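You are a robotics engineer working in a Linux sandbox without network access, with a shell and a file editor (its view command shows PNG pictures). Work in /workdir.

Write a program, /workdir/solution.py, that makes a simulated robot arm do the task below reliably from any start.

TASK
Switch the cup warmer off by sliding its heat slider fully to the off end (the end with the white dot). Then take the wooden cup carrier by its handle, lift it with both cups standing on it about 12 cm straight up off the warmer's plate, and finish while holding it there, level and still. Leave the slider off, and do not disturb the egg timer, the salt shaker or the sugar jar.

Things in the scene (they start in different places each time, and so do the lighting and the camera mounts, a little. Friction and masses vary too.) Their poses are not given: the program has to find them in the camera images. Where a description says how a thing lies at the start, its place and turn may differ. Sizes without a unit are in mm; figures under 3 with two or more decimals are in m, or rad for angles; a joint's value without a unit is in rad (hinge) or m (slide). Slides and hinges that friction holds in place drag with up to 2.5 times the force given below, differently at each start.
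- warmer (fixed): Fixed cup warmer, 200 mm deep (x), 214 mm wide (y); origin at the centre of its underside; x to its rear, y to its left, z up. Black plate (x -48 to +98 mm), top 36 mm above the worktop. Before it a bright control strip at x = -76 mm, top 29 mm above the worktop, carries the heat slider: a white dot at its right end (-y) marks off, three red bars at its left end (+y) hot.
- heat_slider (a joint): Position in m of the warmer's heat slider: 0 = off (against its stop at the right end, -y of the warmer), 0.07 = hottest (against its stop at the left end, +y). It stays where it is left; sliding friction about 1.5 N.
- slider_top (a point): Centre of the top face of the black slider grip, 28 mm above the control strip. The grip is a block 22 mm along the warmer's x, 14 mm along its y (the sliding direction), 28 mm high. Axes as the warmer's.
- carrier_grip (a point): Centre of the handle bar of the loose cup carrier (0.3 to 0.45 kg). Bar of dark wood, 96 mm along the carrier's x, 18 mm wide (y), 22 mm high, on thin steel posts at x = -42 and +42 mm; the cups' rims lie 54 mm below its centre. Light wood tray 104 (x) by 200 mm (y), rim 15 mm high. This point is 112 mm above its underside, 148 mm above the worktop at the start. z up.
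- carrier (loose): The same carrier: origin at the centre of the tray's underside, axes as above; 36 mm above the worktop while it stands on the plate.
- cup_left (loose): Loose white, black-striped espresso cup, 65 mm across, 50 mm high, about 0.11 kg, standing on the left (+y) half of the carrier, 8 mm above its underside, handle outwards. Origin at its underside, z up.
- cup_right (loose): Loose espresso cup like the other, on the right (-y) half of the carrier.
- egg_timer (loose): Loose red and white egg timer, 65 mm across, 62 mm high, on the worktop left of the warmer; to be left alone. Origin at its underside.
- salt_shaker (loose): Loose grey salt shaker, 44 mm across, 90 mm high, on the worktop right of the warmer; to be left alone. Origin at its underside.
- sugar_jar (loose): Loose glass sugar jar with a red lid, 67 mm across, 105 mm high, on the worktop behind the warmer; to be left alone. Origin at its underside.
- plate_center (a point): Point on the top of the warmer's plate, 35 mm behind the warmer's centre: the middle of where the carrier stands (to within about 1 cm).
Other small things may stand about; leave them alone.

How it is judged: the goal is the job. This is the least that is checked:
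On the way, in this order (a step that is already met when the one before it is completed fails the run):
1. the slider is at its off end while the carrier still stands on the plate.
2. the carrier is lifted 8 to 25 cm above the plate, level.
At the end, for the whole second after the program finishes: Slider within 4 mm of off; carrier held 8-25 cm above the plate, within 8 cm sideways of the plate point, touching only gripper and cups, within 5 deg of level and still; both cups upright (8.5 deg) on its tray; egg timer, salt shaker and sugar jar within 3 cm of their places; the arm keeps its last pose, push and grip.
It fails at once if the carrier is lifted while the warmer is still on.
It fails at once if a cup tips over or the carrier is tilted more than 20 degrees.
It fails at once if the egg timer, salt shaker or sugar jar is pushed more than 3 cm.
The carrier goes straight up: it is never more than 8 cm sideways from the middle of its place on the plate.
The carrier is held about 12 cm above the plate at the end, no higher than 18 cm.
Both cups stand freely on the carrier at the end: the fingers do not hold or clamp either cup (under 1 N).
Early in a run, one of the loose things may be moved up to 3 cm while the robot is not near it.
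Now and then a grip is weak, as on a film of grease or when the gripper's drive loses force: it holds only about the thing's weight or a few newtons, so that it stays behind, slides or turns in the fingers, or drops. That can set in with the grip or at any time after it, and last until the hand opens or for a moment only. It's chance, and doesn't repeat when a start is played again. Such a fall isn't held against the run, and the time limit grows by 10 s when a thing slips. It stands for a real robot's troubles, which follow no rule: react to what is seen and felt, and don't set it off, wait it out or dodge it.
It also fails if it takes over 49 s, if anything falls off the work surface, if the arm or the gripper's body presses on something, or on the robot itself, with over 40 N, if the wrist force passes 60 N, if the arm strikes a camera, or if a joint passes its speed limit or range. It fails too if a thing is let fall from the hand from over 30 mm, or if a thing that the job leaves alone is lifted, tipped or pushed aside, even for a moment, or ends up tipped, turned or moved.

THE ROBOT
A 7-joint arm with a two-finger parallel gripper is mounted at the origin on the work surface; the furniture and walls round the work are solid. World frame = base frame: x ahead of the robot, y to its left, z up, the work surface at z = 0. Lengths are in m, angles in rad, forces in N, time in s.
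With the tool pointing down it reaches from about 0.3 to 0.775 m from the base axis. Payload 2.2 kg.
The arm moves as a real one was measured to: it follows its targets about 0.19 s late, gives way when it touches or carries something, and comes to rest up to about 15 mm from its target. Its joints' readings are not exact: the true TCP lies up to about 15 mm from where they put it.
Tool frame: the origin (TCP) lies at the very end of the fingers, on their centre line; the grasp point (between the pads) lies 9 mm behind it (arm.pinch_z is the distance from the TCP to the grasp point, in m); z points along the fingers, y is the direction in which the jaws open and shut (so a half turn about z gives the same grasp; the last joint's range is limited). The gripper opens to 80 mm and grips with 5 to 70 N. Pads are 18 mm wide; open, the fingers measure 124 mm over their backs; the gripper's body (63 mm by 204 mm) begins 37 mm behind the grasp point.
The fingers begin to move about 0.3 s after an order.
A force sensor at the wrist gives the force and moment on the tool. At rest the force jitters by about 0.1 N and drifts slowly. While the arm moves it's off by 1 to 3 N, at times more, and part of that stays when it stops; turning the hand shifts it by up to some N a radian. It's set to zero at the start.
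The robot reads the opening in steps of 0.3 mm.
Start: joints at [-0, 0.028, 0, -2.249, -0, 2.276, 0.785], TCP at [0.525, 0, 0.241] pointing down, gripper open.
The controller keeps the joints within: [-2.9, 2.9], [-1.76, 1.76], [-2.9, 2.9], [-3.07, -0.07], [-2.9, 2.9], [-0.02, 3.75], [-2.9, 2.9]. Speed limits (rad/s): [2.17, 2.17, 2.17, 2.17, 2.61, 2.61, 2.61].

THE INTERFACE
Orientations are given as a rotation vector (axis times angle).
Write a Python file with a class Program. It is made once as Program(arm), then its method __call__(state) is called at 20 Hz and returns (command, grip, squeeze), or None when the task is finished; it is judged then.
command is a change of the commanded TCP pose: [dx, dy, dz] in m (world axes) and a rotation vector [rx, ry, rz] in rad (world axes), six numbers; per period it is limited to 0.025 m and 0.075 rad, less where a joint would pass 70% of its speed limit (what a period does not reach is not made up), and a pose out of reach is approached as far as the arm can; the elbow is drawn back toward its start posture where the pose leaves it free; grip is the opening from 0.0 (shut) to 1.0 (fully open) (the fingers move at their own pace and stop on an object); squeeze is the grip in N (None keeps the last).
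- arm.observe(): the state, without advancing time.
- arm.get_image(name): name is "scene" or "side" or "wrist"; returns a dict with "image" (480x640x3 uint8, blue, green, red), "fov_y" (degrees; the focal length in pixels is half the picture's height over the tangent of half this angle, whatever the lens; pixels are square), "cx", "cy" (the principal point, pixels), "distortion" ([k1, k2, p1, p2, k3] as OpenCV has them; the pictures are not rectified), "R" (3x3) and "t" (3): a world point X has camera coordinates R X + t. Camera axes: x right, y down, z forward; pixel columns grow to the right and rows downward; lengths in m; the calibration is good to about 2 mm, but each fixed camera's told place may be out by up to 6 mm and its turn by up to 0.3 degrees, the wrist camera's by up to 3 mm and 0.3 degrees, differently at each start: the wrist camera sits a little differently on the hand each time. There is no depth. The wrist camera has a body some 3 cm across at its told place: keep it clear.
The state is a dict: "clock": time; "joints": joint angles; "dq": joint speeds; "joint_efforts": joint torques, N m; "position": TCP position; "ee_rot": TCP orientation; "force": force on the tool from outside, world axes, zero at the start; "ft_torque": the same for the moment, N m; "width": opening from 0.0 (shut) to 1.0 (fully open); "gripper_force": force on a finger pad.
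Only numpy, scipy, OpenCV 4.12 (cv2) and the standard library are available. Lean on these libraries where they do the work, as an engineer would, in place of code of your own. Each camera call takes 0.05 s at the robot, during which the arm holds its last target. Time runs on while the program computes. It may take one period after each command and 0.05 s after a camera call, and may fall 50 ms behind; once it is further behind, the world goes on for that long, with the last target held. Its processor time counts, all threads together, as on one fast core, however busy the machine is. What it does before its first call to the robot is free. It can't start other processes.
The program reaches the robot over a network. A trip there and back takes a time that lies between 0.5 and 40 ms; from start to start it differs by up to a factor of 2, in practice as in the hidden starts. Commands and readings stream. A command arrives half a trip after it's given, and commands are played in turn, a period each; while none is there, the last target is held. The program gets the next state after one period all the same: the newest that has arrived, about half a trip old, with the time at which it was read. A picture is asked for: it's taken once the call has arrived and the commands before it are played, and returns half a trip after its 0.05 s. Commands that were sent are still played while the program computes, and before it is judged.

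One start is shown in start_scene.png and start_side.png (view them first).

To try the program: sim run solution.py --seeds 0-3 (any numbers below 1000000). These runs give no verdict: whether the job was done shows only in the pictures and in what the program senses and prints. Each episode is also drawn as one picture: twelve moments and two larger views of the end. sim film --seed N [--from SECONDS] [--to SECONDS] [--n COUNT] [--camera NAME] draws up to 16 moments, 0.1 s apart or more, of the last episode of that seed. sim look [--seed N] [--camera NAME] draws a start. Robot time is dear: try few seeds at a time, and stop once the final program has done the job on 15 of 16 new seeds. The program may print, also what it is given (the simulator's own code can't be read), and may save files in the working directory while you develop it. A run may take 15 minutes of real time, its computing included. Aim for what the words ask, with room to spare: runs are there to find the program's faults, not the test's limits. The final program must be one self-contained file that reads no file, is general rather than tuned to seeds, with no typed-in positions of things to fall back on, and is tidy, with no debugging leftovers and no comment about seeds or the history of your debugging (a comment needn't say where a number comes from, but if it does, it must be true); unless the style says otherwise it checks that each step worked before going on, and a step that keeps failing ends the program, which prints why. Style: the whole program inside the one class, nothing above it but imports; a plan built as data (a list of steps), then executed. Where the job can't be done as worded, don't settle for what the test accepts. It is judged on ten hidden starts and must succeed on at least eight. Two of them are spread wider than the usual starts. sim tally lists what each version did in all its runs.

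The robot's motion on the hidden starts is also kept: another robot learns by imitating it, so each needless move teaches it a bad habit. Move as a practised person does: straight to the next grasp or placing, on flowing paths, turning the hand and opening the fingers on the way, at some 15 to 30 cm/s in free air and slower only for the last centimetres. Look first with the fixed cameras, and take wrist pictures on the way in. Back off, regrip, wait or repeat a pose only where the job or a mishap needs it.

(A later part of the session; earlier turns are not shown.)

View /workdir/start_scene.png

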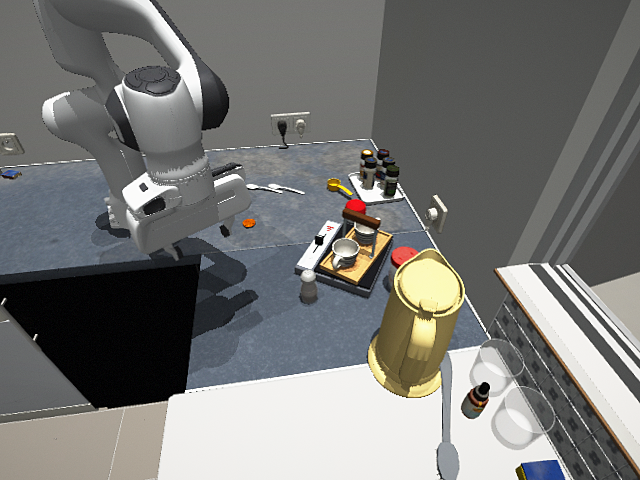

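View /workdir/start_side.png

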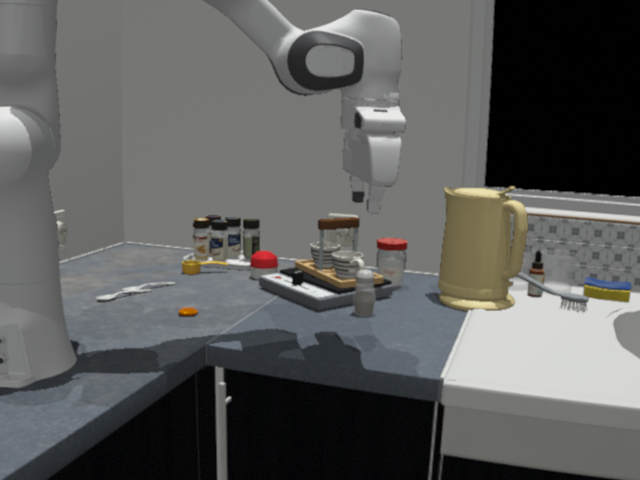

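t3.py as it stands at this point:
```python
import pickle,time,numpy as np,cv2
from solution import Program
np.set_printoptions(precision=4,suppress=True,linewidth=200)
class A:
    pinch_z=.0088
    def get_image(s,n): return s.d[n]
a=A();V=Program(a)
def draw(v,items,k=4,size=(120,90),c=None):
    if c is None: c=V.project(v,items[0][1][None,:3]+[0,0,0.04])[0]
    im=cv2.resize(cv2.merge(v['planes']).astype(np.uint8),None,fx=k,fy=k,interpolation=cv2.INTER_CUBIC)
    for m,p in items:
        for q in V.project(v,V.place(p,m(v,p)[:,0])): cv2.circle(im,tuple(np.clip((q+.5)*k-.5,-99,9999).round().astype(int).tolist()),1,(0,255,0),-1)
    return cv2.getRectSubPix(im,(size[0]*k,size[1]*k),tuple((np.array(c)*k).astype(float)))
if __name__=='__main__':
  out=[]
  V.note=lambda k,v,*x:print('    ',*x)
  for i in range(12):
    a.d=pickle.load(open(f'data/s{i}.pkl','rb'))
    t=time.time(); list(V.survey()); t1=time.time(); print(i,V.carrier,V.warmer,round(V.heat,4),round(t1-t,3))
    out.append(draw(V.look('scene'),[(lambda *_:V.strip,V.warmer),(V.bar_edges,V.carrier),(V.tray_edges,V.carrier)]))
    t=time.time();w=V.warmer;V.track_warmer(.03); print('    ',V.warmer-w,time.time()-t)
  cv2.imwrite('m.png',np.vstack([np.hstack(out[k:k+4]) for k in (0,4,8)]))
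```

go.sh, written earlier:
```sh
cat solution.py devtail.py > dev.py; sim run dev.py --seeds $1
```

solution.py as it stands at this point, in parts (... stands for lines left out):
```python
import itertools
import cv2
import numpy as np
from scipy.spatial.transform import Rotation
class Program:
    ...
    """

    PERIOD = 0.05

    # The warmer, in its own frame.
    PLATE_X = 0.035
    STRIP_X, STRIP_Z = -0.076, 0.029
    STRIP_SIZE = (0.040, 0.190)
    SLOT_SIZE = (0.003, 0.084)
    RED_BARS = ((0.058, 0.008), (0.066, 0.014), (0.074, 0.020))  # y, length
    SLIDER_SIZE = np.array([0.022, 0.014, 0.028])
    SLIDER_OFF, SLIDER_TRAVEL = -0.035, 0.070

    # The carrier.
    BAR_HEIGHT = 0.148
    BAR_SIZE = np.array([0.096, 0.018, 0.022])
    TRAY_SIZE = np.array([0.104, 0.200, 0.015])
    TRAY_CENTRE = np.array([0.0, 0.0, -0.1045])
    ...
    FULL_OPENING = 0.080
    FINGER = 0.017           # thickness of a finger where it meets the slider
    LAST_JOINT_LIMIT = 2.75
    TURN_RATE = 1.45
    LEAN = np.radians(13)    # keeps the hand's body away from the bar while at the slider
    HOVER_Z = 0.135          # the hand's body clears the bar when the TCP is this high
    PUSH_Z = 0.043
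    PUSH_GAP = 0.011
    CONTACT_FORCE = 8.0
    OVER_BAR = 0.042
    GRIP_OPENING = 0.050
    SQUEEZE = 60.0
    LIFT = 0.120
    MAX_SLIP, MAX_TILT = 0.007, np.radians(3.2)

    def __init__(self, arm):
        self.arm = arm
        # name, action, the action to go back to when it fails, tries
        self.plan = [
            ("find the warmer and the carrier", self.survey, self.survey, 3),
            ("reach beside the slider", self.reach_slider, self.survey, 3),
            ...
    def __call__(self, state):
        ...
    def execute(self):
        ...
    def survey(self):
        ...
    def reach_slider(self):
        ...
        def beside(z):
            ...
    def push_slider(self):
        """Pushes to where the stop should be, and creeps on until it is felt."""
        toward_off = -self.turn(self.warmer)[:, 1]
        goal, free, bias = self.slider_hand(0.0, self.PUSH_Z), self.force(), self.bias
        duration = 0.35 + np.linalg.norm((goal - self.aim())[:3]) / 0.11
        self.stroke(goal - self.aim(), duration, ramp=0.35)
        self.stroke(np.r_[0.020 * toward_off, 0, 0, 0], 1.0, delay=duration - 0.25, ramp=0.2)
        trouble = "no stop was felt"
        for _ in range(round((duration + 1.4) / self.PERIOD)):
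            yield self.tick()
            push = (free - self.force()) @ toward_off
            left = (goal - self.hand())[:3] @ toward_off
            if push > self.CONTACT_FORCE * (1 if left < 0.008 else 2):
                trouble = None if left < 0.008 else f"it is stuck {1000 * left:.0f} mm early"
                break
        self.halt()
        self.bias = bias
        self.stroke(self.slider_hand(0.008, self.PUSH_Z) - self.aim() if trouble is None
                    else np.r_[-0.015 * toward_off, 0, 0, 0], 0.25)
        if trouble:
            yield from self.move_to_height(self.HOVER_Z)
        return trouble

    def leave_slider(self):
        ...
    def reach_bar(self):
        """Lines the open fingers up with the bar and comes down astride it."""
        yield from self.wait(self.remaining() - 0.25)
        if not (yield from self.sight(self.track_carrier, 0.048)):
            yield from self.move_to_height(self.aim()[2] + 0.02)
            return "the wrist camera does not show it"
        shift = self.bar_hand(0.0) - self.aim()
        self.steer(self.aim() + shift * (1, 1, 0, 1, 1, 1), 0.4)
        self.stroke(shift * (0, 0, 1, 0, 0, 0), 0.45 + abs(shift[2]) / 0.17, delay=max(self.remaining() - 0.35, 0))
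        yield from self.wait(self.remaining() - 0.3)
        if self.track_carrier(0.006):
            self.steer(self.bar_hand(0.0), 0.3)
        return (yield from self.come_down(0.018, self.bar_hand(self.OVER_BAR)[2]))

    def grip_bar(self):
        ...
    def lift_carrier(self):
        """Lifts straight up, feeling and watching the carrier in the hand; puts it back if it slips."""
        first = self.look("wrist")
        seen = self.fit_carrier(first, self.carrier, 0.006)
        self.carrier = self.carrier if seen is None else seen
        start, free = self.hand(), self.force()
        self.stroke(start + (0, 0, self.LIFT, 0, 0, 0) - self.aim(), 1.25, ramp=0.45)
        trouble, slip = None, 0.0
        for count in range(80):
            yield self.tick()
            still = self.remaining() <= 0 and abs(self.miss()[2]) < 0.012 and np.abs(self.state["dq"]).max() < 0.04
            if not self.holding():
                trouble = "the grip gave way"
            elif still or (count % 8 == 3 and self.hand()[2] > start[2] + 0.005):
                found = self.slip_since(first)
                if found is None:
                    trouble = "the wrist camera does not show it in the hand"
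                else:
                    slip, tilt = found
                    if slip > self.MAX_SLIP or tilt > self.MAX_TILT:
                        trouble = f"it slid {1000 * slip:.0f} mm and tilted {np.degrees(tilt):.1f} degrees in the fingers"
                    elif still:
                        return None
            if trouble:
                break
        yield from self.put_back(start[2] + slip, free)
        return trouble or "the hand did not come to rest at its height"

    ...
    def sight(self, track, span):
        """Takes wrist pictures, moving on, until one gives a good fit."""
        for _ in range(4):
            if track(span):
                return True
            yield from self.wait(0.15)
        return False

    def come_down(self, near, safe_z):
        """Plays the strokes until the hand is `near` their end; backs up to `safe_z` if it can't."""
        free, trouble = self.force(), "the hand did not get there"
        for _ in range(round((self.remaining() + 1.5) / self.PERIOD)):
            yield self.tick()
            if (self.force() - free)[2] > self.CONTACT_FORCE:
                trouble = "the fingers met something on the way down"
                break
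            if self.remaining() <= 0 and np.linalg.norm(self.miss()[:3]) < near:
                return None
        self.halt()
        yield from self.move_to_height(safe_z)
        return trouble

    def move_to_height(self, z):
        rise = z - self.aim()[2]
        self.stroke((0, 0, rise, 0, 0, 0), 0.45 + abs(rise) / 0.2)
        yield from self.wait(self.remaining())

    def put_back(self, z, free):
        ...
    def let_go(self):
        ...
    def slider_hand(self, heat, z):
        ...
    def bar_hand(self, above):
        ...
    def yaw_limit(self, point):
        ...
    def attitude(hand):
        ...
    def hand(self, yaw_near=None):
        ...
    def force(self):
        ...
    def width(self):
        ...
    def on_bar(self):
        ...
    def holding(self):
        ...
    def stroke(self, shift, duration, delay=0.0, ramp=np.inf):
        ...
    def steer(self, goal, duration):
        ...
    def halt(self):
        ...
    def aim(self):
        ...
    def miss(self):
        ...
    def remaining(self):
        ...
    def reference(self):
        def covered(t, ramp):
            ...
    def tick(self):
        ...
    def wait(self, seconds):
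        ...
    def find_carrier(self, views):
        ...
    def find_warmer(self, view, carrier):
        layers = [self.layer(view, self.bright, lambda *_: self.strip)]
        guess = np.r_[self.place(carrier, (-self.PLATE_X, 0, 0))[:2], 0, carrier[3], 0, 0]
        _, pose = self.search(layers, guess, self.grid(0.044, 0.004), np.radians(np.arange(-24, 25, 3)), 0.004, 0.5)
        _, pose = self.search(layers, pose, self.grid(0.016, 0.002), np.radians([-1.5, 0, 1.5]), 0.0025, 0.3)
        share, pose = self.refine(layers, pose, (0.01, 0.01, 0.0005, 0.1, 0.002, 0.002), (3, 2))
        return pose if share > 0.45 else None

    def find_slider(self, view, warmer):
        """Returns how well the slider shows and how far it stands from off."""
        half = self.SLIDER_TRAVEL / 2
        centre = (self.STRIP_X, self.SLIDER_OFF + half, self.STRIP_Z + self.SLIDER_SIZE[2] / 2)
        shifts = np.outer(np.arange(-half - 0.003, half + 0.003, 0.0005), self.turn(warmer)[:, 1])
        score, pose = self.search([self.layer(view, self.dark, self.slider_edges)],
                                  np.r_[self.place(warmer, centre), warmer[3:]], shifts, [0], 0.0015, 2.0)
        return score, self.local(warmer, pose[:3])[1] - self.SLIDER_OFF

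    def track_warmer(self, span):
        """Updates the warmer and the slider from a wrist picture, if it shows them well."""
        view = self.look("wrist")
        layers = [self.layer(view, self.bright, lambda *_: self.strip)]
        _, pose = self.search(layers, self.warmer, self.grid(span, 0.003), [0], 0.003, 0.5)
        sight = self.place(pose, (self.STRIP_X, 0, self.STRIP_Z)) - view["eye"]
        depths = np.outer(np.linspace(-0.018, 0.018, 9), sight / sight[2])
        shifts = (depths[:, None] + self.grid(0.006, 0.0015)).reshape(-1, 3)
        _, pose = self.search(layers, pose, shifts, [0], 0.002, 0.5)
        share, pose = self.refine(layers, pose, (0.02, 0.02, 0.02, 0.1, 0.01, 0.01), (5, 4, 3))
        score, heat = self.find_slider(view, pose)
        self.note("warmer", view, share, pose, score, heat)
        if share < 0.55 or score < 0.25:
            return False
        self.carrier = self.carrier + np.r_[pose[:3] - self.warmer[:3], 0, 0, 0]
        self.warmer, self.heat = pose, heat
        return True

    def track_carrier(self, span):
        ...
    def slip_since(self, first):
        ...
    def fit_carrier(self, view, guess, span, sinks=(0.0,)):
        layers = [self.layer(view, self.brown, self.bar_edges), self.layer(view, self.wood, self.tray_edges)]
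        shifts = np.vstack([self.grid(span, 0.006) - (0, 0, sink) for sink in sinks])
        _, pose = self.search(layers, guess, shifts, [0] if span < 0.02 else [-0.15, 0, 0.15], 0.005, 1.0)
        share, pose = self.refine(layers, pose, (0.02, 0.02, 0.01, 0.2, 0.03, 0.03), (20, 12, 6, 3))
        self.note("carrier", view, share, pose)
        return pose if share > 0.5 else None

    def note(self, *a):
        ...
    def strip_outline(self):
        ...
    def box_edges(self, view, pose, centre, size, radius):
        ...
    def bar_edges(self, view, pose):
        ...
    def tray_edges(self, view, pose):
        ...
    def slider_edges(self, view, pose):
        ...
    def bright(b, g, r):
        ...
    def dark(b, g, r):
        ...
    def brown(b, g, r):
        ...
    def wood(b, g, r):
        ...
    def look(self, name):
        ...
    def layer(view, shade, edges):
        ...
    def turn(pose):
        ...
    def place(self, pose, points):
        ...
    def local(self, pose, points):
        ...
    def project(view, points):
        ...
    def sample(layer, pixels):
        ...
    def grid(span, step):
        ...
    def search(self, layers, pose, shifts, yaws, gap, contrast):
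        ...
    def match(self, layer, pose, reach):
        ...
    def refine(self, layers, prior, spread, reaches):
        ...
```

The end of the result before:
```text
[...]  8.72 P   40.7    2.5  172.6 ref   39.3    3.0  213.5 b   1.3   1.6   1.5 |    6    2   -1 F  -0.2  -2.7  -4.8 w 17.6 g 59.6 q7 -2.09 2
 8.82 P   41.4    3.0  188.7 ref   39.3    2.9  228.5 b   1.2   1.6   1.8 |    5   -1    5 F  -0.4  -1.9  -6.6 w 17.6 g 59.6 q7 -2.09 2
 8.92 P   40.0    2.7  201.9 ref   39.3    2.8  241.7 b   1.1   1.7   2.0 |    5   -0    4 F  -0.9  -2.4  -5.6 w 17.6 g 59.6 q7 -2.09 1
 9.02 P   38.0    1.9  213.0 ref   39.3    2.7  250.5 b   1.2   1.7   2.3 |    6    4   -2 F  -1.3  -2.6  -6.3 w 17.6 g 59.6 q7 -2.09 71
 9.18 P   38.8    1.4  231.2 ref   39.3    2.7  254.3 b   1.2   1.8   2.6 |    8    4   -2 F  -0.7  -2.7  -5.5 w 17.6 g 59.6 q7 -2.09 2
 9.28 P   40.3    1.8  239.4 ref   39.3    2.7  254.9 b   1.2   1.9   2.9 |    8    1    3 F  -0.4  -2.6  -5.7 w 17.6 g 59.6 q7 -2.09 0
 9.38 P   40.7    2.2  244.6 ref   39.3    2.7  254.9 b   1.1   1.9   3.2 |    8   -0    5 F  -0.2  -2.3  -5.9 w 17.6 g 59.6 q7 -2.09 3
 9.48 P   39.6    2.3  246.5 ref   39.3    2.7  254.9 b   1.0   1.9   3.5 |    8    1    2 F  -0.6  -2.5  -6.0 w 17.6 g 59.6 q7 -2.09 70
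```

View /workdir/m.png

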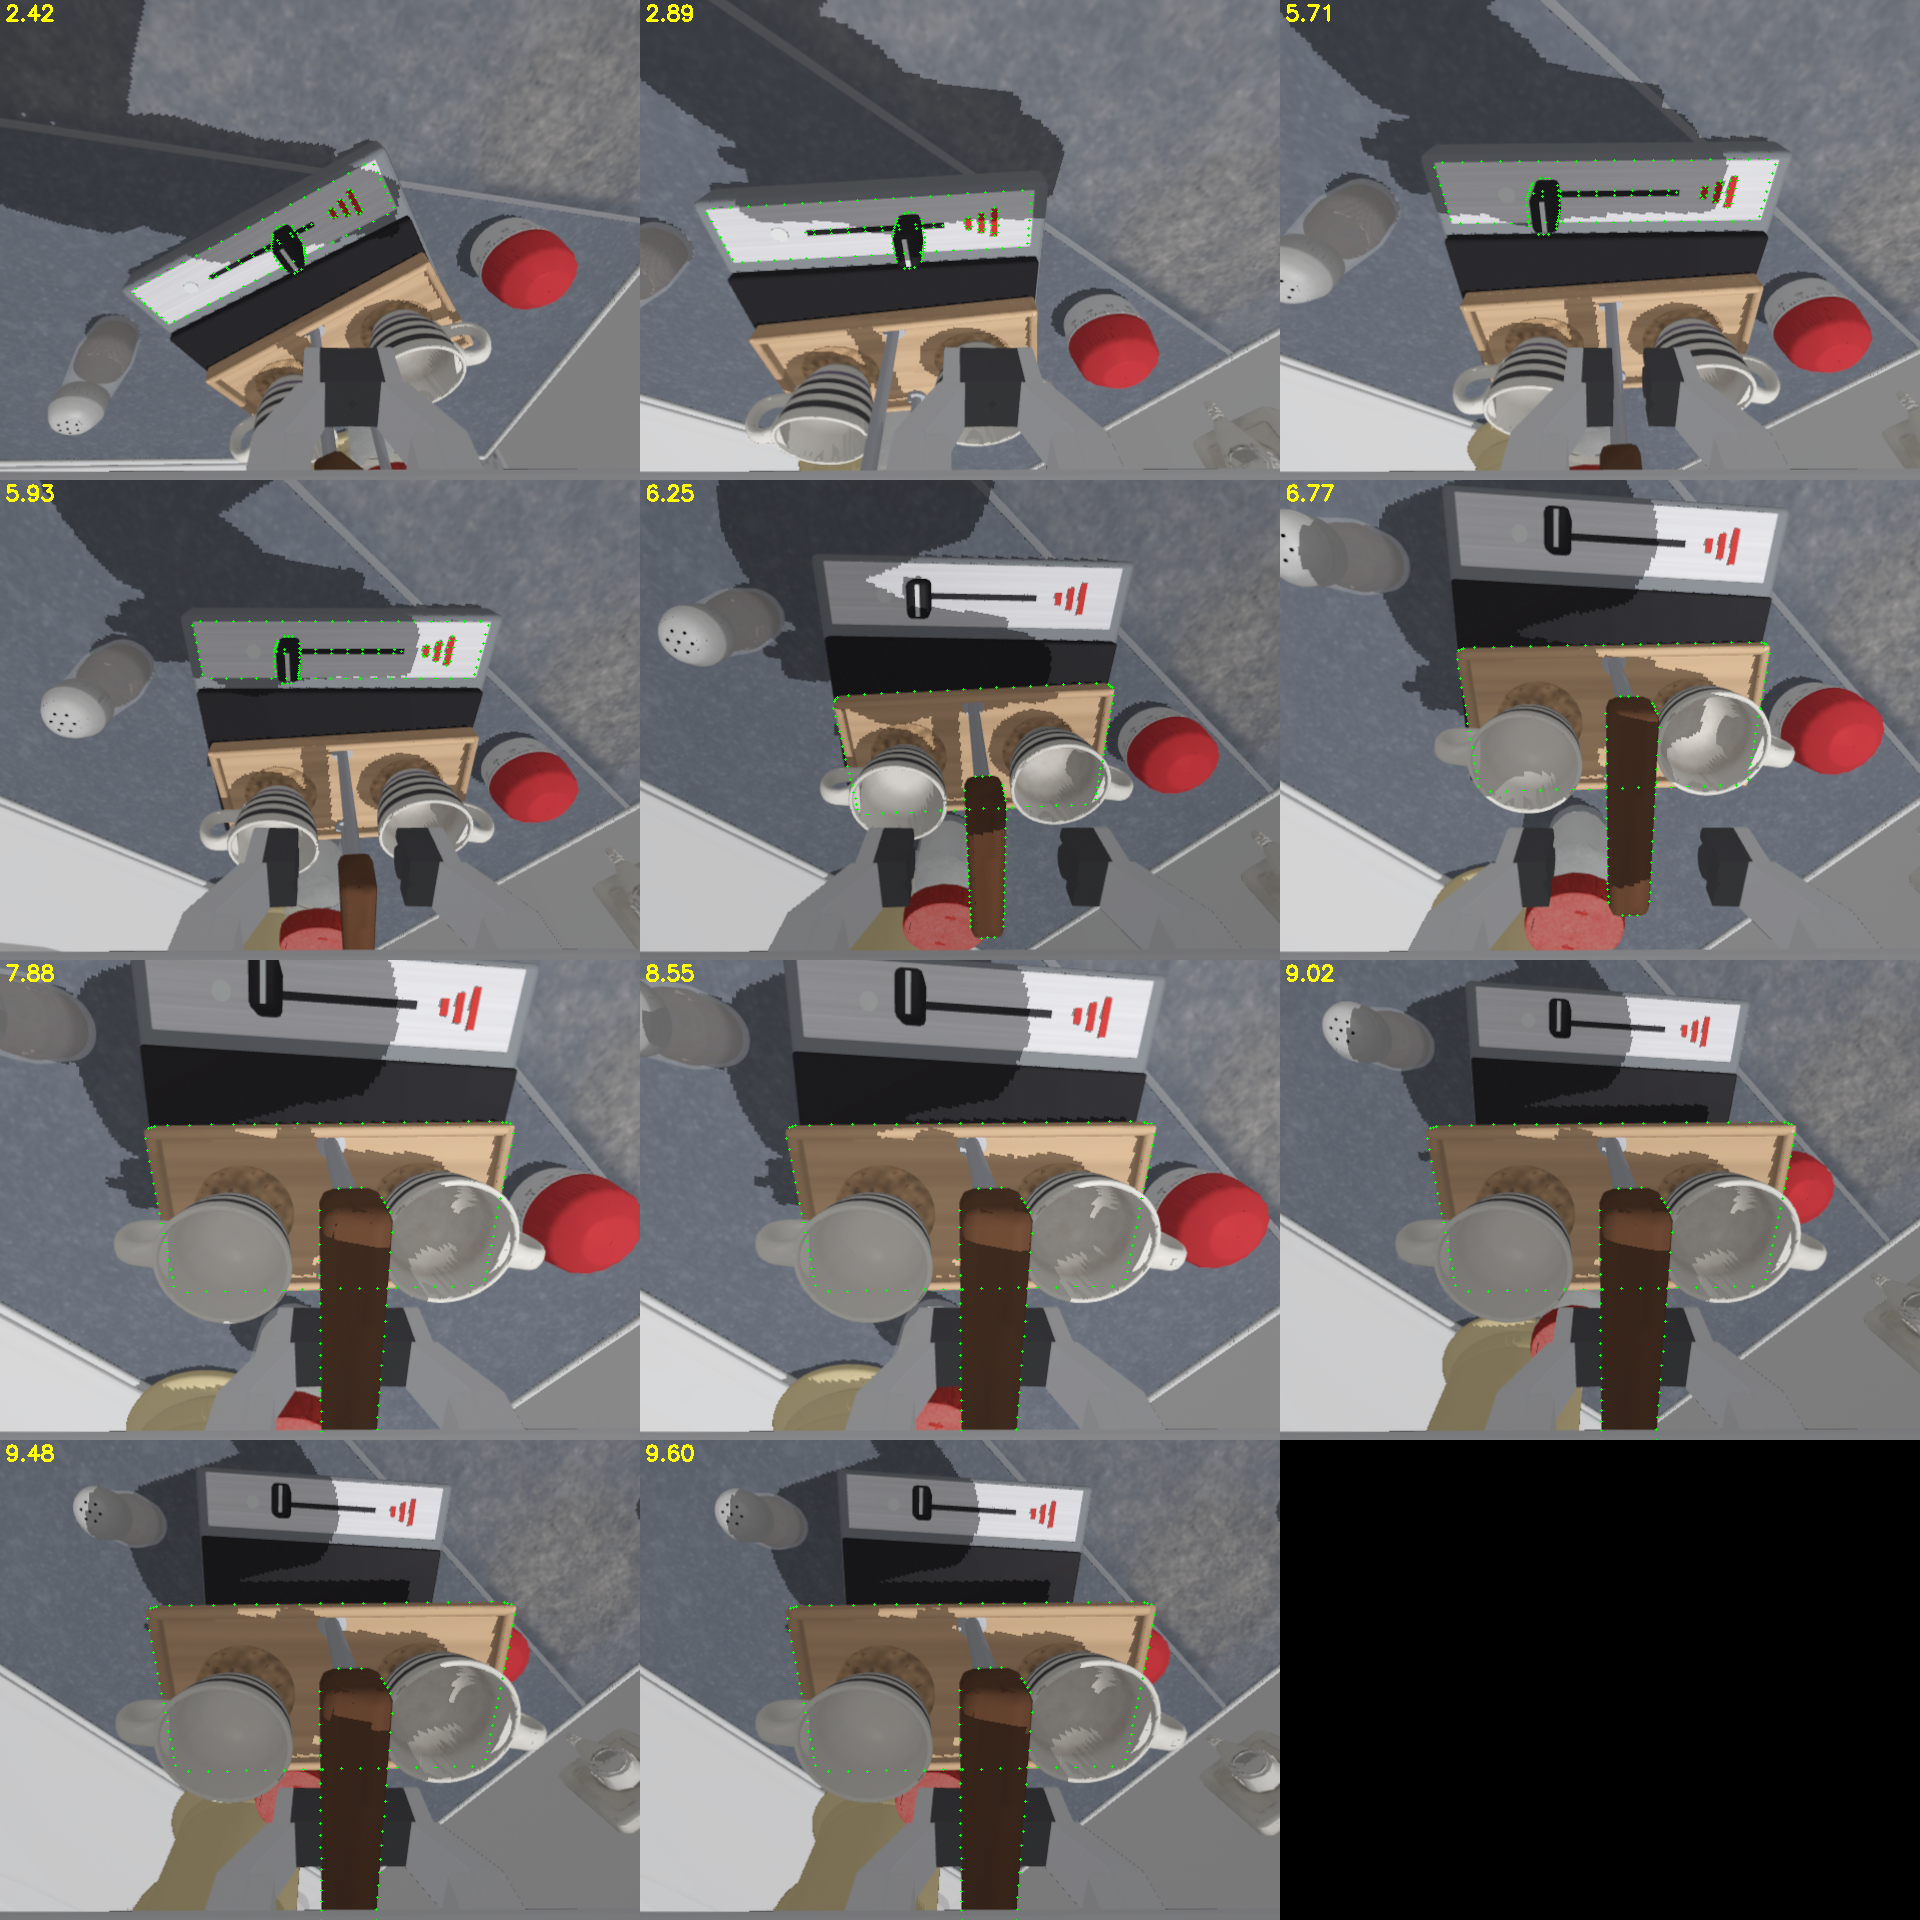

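```bash
cd /workdir; cat > cal.py <<'E'
import pickle,numpy as np,glob,sys
from t3 import V,a
S=V.strip; key=[(round(e[0][0]*1e3+76,1) if abs(e[1][0])>.5 else None, round(e[0][1]*1e3,1) if abs(e[1][1])>.5 else None) for e in S]
acc={}
for r in range(1,5):
  log,pics,notes=pickle.load(open(f'runs/r{r}.pkl','rb'))
  for k,kind,x in notes:
    if kind!='warmer': continue
    n,t,im=pics[k]; a.d={n:im}; v=V.look(n); p=x[1]
    L=V.layer(v,V.bright,lambda *_:S); off,rate=V.match(L,p,4)
    mm=off/np.abs(np.einsum('ij,ij->i',rate[:,:3],S[:,1]@V.turn(p).T))*1e3*(S[:,1,0]+S[:,1,1])
    for kk,m in zip(key,mm): acc.setdefault(kk,[]).append(m)
    sp=np.r_[V.place(p,(V.STRIP_X,V.SLIDER_OFF+x[3],.043)),p[3:]]
    sh,q=V.refine([V.layer(v,V.dark,V.slider_edges)],sp,(.002,.003,.001,.001,.001,.001),(6,3))
    print(r,round(t,2),round(x[2],2),round(x[3],4),round(sh,2),V.local(p,q[:3])-(V.STRIP_X,V.SLIDER_OFF,.043))
for k,m in acc.items(): print(k,round(np.nanmedian(m),2),np.isfinite(m).sum())
E
python3 cal.py
```

```text
1 2.57 0.44 0.0325 0.67 [ 0.0009  0.0317 -0.0007]
1 3.03 0.47 0.0325 0.83 [ 0.0015  0.0322 -0.0002]
1 5.5 0.2 0.0015 0.87 [ 0.0015  0.0018 -0.0007]
1 5.71 0.33 0.002 0.9 [ 0.0012  0.0019 -0.0006]
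2 2.42 0.53 0.0585 0.67 [ 0.0014  0.0578 -0.0001]
2 2.89 0.55 0.0585 0.8 [ 0.0015  0.058  -0.0007]
2 5.71 0.22 0.001 0.9 [ 0.0015  0.0018 -0.0009]
2 5.93 0.46 0.0015 0.93 [ 0.0011  0.0022 -0.0008]
3 2.73 0.38 0.0375 0.7 [ 0.0009  0.037  -0.0008]
3 3.19 0.39 0.0375 0.83 [ 0.0013  0.0373 -0.0006]
3 5.65 0.21 0.0025 0.87 [ 0.0014  0.0019 -0.0006]
3 5.87 0.26 0.002 0.9 [ 0.0007  0.002  -0.0007]
4 2.42 0.51 0.035 0.7 [ 0.001   0.0344 -0.0006]
4 2.89 0.56 0.0355 0.9 [ 0.0014  0.0347 -0.0002]
4 5.46 0.21 0.0025 0.73 [ 0.0016  0.001  -0.0002]
4 5.67 0.49 0.0015 0.9 [ 0.0011  0.0014 -0.0006]
(np.float64(-20.0), None) -0.02 286
(np.float64(20.0), None) -0.26 261
(None, np.float64(-95.0)) -0.05 111
(None, np.float64(95.0)) 1.79 112
(np.float64(-1.5), None) -0.11 109
(np.float64(1.5), None) 0.51 114
(None, np.float64(-42.0)) 0.32 16
(None, np.float64(42.0)) 1.26 16
(np.float64(-4.0), None) 0.3 16
(np.float64(4.0), None) 0.18 16
(None, np.float64(56.0)) 0.21 32
(None, np.float64(60.0)) 0.0 32
(np.float64(-7.0), None) 0.29 16
(np.float64(7.0), None) 0.13 16
(None, np.float64(64.0)) 0.03 48
(None, np.float64(68.0)) -0.13 48
(np.float64(-10.0), None) 0.29 16
(np.float64(10.0), None) 0.09 16
(None, np.float64(72.0)) -0.14 64
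(None, np.float64(76.0)) -0.29 64
```

```bash
cd /workdir; python3 - <<'E'
s=open('solution.py').read()
def between(a,b,new):
    global s
    i=s.index(a); j=s.index(b,i); s=s[:i]+new+s[j:]
def rep(a,b):
    global s
    assert s.count(a)==1,a; s=s.replace(a,b)
rep("(0.040, 0.190)","(0.040, 0.194)"); rep("(0.003, 0.084)","(0.0036, 0.086)")
between("        score, pose = self.search([self.layer(view, self.dark","    def track_warmer",'''        layers = [self.layer(view, self.dark, self.slider_edges)]
        _, pose = self.search(layers, np.r_[self.place(warmer, centre), warmer[3:]], shifts, [0], 0.002, 2.0)
        share, pose = self.refine(layers, pose, (0.002, 0.002, 0.001, 0.001, 0.001, 0.001), (5, 3))
        return share, self.local(warmer, pose[:3])[1] - self.SLIDER_OFF

''')
rep("share < 0.55 or score < 0.25","share < 0.6 or score < 0.45")
rep("self.slider_hand(0.0, self.PUSH_Z), self.force()","self.slider_hand(-0.001, self.PUSH_Z), self.force()")
rep("np.r_[0.020 * toward_off, 0, 0, 0], 1.0, delay=duration - 0.25, ramp=0.2","np.r_[0.026 * toward_off, 0, 0, 0], 1.0, delay=duration - 0.25, ramp=0.2")
rep("""            if push > self.CONTACT_FORCE * (1 if left < 0.008 else 2):
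                trouble = None if left < 0.008 else""","""            if push > self.CONTACT_FORCE * (1 if left < 0.010 else 2):
                trouble = None if left < 0.010 else""")
rep("    LIFT = 0.120\n","    LIFT = 0.120\n    SAG = 0.008              # how far the loaded arm stays below its target\n")
rep("(0, 0, self.LIFT, 0, 0, 0)","(0, 0, self.LIFT + self.SAG, 0, 0, 0)")
rep("abs(self.miss()[2]) < 0.012 and","abs(self.miss()[2] - self.SAG) < 0.012 and")
rep("""        return (yield from self.come_down(0.018, self.bar_hand(self.OVER_BAR)[2]))
""","""        return (yield from self.come_down(0.012, self.bar_hand(self.OVER_BAR)[2], shut=True))
""")
between("    def come_down","    def move_to_height",'''    def come_down(self, near, safe_z, shut=False):
        """Plays the strokes until the hand is `near` their end; backs up to `safe_z` if it can't.

        The fingers are slow to start, so with `shut` they get their order just before the end.
        """
        free, opening, trouble = self.force(), self.opening, "the hand did not get there"
        for _ in range(round((self.remaining() + 1.5) / self.PERIOD)):
            if shut and self.remaining() < 0.15 and np.linalg.norm(self.miss()[:2]) < 0.008:
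                self.opening, self.squeeze = 0.0, self.SQUEEZE
            yield self.tick()
            if (self.force() - free)[2] > self.CONTACT_FORCE:
                trouble = "the fingers met something on the way down"
                break
            if self.remaining() <= 0 and np.linalg.norm(self.miss()[:3]) < near:
                return None
        self.halt()
        if shut:
            yield from self.let_go()
        yield from self.move_to_height(safe_z)
        return trouble

''')
rep("free, opening, trouble = self.force(), self.opening, ","free, trouble = self.force(), ")
rep("""                if found is None:
                    trouble = "the wrist camera does not show it in the hand"
                else:
""","""                if found is not None:
""")
rep("""                    elif still:
                        return None
""","""                    elif still:
                        return None
                elif still:
                    trouble = "the wrist camera does not show it in the hand"
""")
rep("elif still or (count % 8 == 3 and self.hand()[2] > start[2] + 0.005):","elif still or count in (10, 18):")
rep("return pose if share > 0.5 else None","return pose if share > 0.45 else None")
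open('solution.py','w').write(s)
E
python3 cal.py | head -16 >/dev/null; sh go.sh 4-11 | grep -v "^    slip"
```

```text
seed 4: ran (10.15 s)
  peaks (forces smoothed over 0.04 s; joint_speed as a share of its limit): {'wrist_N': 7.73, 'joint_speed': 0.6}
  printed:
    2.42 warmer 0.9674 [0.5699 0.2668 0.0035 0.211  0.0022 0.    ] 0.7 0.0441
    2.90 warmer 0.9674 [ 0.5699  0.2664  0.0032  0.2108 -0.0035 -0.0012] 0.9 0.0445
    5.17 warmer 0.9565 [ 0.5699  0.2649  0.0022  0.2075 -0.0047 -0.0042] 0.9 0.0006
    5.63 carrier 0.7845 [ 0.6062  0.2687  0.1499  0.1042 -0.0134 -0.019 ]
    6.15 carrier 0.8103 [ 0.6059  0.2668  0.1495  0.101  -0.0175 -0.0226]
    7.12 carrier 0.6552 [ 0.6052  0.2674  0.1492  0.1034 -0.0152 -0.0223]
    7.73 carrier 0.6552 [ 0.6029  0.2635  0.1555  0.1036  0.0017 -0.0222]
    8.21 carrier 0.681 [ 0.6027  0.2668  0.2283  0.1036 -0.0128 -0.0187]
    8.78 carrier 0.6466 [ 0.6037  0.2674  0.2688  0.1029 -0.0165 -0.0174]
    The slider is off and the carrier is held level above the plate.
    run 6 end 8.78
seed 5: ran (10.49 s)
  peaks (forces smoothed over 0.04 s; joint_speed as a share of its limit): {'wrist_N': 8.2, 'joint_speed': 0.57}
  printed:
    2.52 warmer 0.9565 [ 0.5432  0.1873  0.0035  0.3061  0.0054 -0.0019] 0.7333 0.0646
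    2.98 warmer 0.9565 [ 0.5426  0.1866  0.0025  0.3077  0.0071 -0.0019] 0.9667 0.0649
    5.55 warmer 0.9674 [ 0.5424  0.1846  0.0013  0.3064  0.009  -0.0034] 0.9 0.0005
    6.02 carrier 0.7845 [ 0.5711  0.1896  0.1498  0.1636 -0.0082 -0.0186]
    6.53 carrier 0.819 [ 0.5711  0.1882  0.1499  0.162  -0.0103 -0.022 ]
    7.49 carrier 0.681 [ 0.5704  0.1886  0.1499  0.1647 -0.0109 -0.0207]
    8.10 carrier 0.6983 [ 0.5677  0.1859  0.1558  0.1615  0.0061 -0.0208]
    8.57 carrier 0.6897 [ 0.5683  0.1879  0.2284  0.1569 -0.0056 -0.021 ]
    9.13 carrier 0.6897 [ 0.57    0.1888  0.2707  0.1592 -0.0115 -0.0194]
    The slider is off and the carrier is held level above the plate.
    run 5 end 9.13
seed 6: ran (10.51 s)
  peaks (forces smoothed over 0.04 s; joint_speed as a share of its limit): {'wrist_N': 12.18, 'joint_speed': 0.58}
  printed:
    2.53 warmer 0.9565 [ 0.5042  0.162   0.0068  0.3554  0.0067 -0.0025] 0.7333 0.0355
    3.00 warmer 0.9348 [ 0.5038  0.1623  0.0058  0.3555  0.0078 -0.0042] 1.0 0.0359
    5.47 warmer 0.9674 [ 0.5038  0.1606  0.0052  0.3543  0.0071 -0.0051] 0.9 0.0006
    5.93 carrier 0.7931 [ 0.5437  0.1738  0.1538  0.2968 -0.0081 -0.0215]
    6.46 carrier 0.8362 [ 0.5443  0.1722  0.1535  0.2955 -0.0091 -0.0244]
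    7.42 carrier 0.7241 [ 0.5434  0.1729  0.1531  0.2983 -0.0084 -0.024 ]
    8.04 carrier 0.7155 [ 0.5393  0.1691  0.1581  0.296   0.0136 -0.0235]
    8.52 carrier 0.7155 [ 0.5413  0.1721  0.2314  0.2911 -0.002  -0.0248]
    9.13 carrier 0.7069 [ 0.5424  0.1728  0.2728  0.2933 -0.0061 -0.0244]
    The slider is off and the carrier is held level above the plate.
    run 7 end 9.13
seed 7: ran (10.47 s)
  peaks (forces smoothed over 0.04 s; joint_speed as a share of its limit): {'wrist_N': 12.01, 'joint_speed': 0.57}
  printed:
    2.47 warmer 0.9565 [0.4722 0.3143 0.0061 0.2821 0.0017 0.0022] 0.7667 0.0552
    2.93 warmer 0.9674 [ 0.4723  0.3143  0.0056  0.285  -0.0015  0.0042] 0.8667 0.0556
    5.50 warmer 0.9565 [ 0.4721  0.3131  0.0048  0.2826 -0.0042  0.0021] 0.9 0.0006
    5.97 carrier 0.7759 [ 0.5031  0.3233  0.153   0.371  -0.0145 -0.0167]
    6.48 carrier 0.7931 [ 0.5037  0.3216  0.1525  0.3707 -0.0148 -0.0197]
    7.40 carrier 0.7155 [ 0.5035  0.32    0.152   0.3685 -0.0147 -0.0194]
    8.02 carrier 0.7155 [ 0.4991  0.317   0.1566  0.3682  0.0087 -0.0191]
    8.48 carrier 0.7241 [ 0.5024  0.3184  0.2312  0.3653 -0.0087 -0.0169]
    9.10 carrier 0.7155 [ 0.5039  0.3192  0.272   0.3633 -0.013  -0.017 ]
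    The slider is off and the carrier is held level above the plate.
    run 8 end 9.1
seed 8: ran (11.34 s)
  peaks (forces smoothed over 0.04 s; joint_speed as a share of its limit): {'wrist_N': 10.24, 'joint_speed': 0.56}
  printed:
    2.67 warmer 0.9565 [0.4802 0.1806 0.0057 0.5645 0.0026 0.0002] 0.7 0.0544
    3.14 warmer 0.9565 [0.4806 0.1812 0.0049 0.5621 0.0026 0.0015] 0.8667 0.0549
    5.66 warmer 0.8804 [ 0.4811  0.1785  0.0055  0.5595  0.0022 -0.    ] 0.9 0.0008
    6.12 carrier 0.7586 [ 0.5176  0.1967  0.1525  0.5122  0.0013 -0.0151]
    6.64 carrier 0.8103 [ 0.5175  0.1948  0.1521  0.5127 -0.0062 -0.0198]
    7.56 carrier 0.7241 [ 0.5176  0.1934  0.1519  0.5137 -0.0065 -0.0191]
    8.18 carrier 0.7328 [ 0.5139  0.1899  0.1572  0.5027  0.0136 -0.0088]
    8.64 carrier 0.7328 [ 0.5166  0.1916  0.2321  0.5046  0.0004 -0.0174]
    9.97 carrier 0.7241 [ 0.5181  0.1927  0.2741  0.5069 -0.0066 -0.0188]
    The slider is off and the carrier is held level above the plate.
    run 10 end 9.97
seed 9: ran (11.03 s)
  peaks (forces smoothed over 0.04 s; joint_speed as a share of its limit): {'wrist_N': 11.9, 'joint_speed': 0.58}
  printed:
    2.68 warmer 0.913 [ 0.4738  0.3132  0.0085  0.5485  0.016  -0.0225] 0.6333 0.0673
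    3.17 warmer 0.9457 [ 0.4749  0.3137  0.0034  0.552   0.0153 -0.0114] 0.8333 0.0667
    5.94 warmer 0.9565 [ 0.4743  0.3115  0.0045  0.555   0.017  -0.005 ] 0.9 0.0005
    6.42 carrier 0.8017 [ 0.5068  0.3344  0.1524  0.674   0.0009 -0.0206]
    6.95 carrier 0.819 [ 0.507   0.332   0.1526  0.6732 -0.0039 -0.0237]
    7.88 carrier 0.6983 [ 0.5062  0.3327  0.1521  0.6702 -0.0023 -0.0238]
    8.50 carrier 0.6983 [ 0.5036  0.3271  0.1567  0.6716  0.0208 -0.0203]
    8.97 carrier 0.7241 [ 0.5042  0.3314  0.2316  0.6642  0.0025 -0.0203]
    9.65 carrier 0.7241 [ 0.505   0.3319  0.273   0.659  -0.0013 -0.0203]
    The slider is off and the carrier is held level above the plate.
    run 11 end 9.65
seed 10: ran (12.93 s)
  peaks (forces smoothed over 0.04 s; joint_speed as a share of its limit): {'wrist_N': 18.34, 'joint_speed': 0.59}
  printed:
    2.47 warmer 0.9457 [0.5584 0.2065 0.0051 0.2432 0.002  0.0006] 0.7333 0.0433
    2.93 warmer 0.9674 [ 0.5593  0.207   0.0043  0.2436  0.0008 -0.0016] 0.8333 0.0438
    5.10 warmer 0.9674 [ 0.5594  0.2055  0.0032  0.2414  0.0003 -0.0051] 0.9 0.0008
    5.57 carrier 0.7672 [ 0.5949  0.2072  0.1516  0.3358 -0.007  -0.0227]
    6.08 carrier 0.7931 [ 0.5954  0.2056  0.1506  0.3352 -0.0063 -0.0267]
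    7.05 carrier 0.7155 [ 0.5948  0.2048  0.1507  0.3345 -0.0071 -0.0259]
    7.67 carrier 0.7414 [ 0.5955  0.2019  0.1518  0.3292 -0.0083 -0.0193]
    8.5 s: could not lift the carrier: it slid 7 mm and tilted 0.4 degrees in the fingers.
    8.53 carrier 0.8017 [ 0.5961  0.2018  0.1508  0.3291 -0.0077 -0.0269]
    8.94 carrier 0.8103 [ 0.5961  0.2018  0.1509  0.329  -0.0071 -0.0268]
    9.91 carrier 0.6379 [ 0.5963  0.2003  0.1509  0.3264 -0.0073 -0.0256]
    10.53 carrier 0.6552 [ 0.5983  0.1986  0.16    0.3245 -0.014  -0.023 ]
    10.99 carrier 0.6724 [ 0.5957  0.1999  0.2308  0.3216 -0.0101 -0.0237]
    11.56 carrier 0.6638 [ 0.5961  0.2002  0.2714  0.3196 -0.0094 -0.0234]
    The slider is off and the carrier is held level above the plate.
    run 12 end 11.56
seed 11: ran (10.81 s)
  peaks (forces smoothed over 0.04 s; joint_speed as a share of its limit): {'wrist_N': 12.47, 'joint_speed': 0.56}
  printed:
    2.43 warmer 0.9457 [ 0.5502  0.1544  0.0066  0.1955 -0.0063  0.0055] 0.6667 0.0643
    2.92 warmer 0.9674 [ 0.5501  0.1542  0.0049  0.187  -0.0069  0.006 ] 0.8333 0.0649
    5.64 warmer 0.8043 [ 0.5488  0.152   0.0099  0.1837 -0.0186  0.0116] 0.7333 0.001
    6.12 carrier 0.7414 [ 0.5809  0.1598  0.1523  0.0611  0.015  -0.0158]
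    6.70 carrier 0.8103 [ 0.5787  0.1571  0.1509  0.0604 -0.0123 -0.0176]
    7.63 carrier 0.6638 [ 0.5778  0.1582  0.1508  0.067  -0.0121 -0.0165]
    8.26 carrier 0.6638 [ 0.5742  0.1544  0.1554  0.0617  0.0083 -0.0158]
    8.74 carrier 0.6552 [ 0.5756  0.1578  0.2311  0.0607 -0.0076 -0.0142]
    9.42 carrier 0.6552 [ 0.5769  0.158   0.2718  0.0651 -0.0119 -0.0136]
    The slider is off and the carrier is held level above the plate.
    run 9 end 9.42
seed 4 drawn, picture: /workdir/pics/film_25_4.png
seed 5 drawn, picture: /workdir/pics/film_25_5.png
seed 6 drawn, picture: /workdir/pics/film_25_6.png
seed 7 drawn, picture: /workdir/pics/film_25_7.png
seed 8 drawn, picture: /workdir/pics/film_25_8.png
seed 9 drawn, picture: /workdir/pics/film_25_9.png
seed 10 drawn, picture: /workdir/pics/film_25_10.png
seed 11 drawn, picture: /workdir/pics/film_25_11.png
8 run
```

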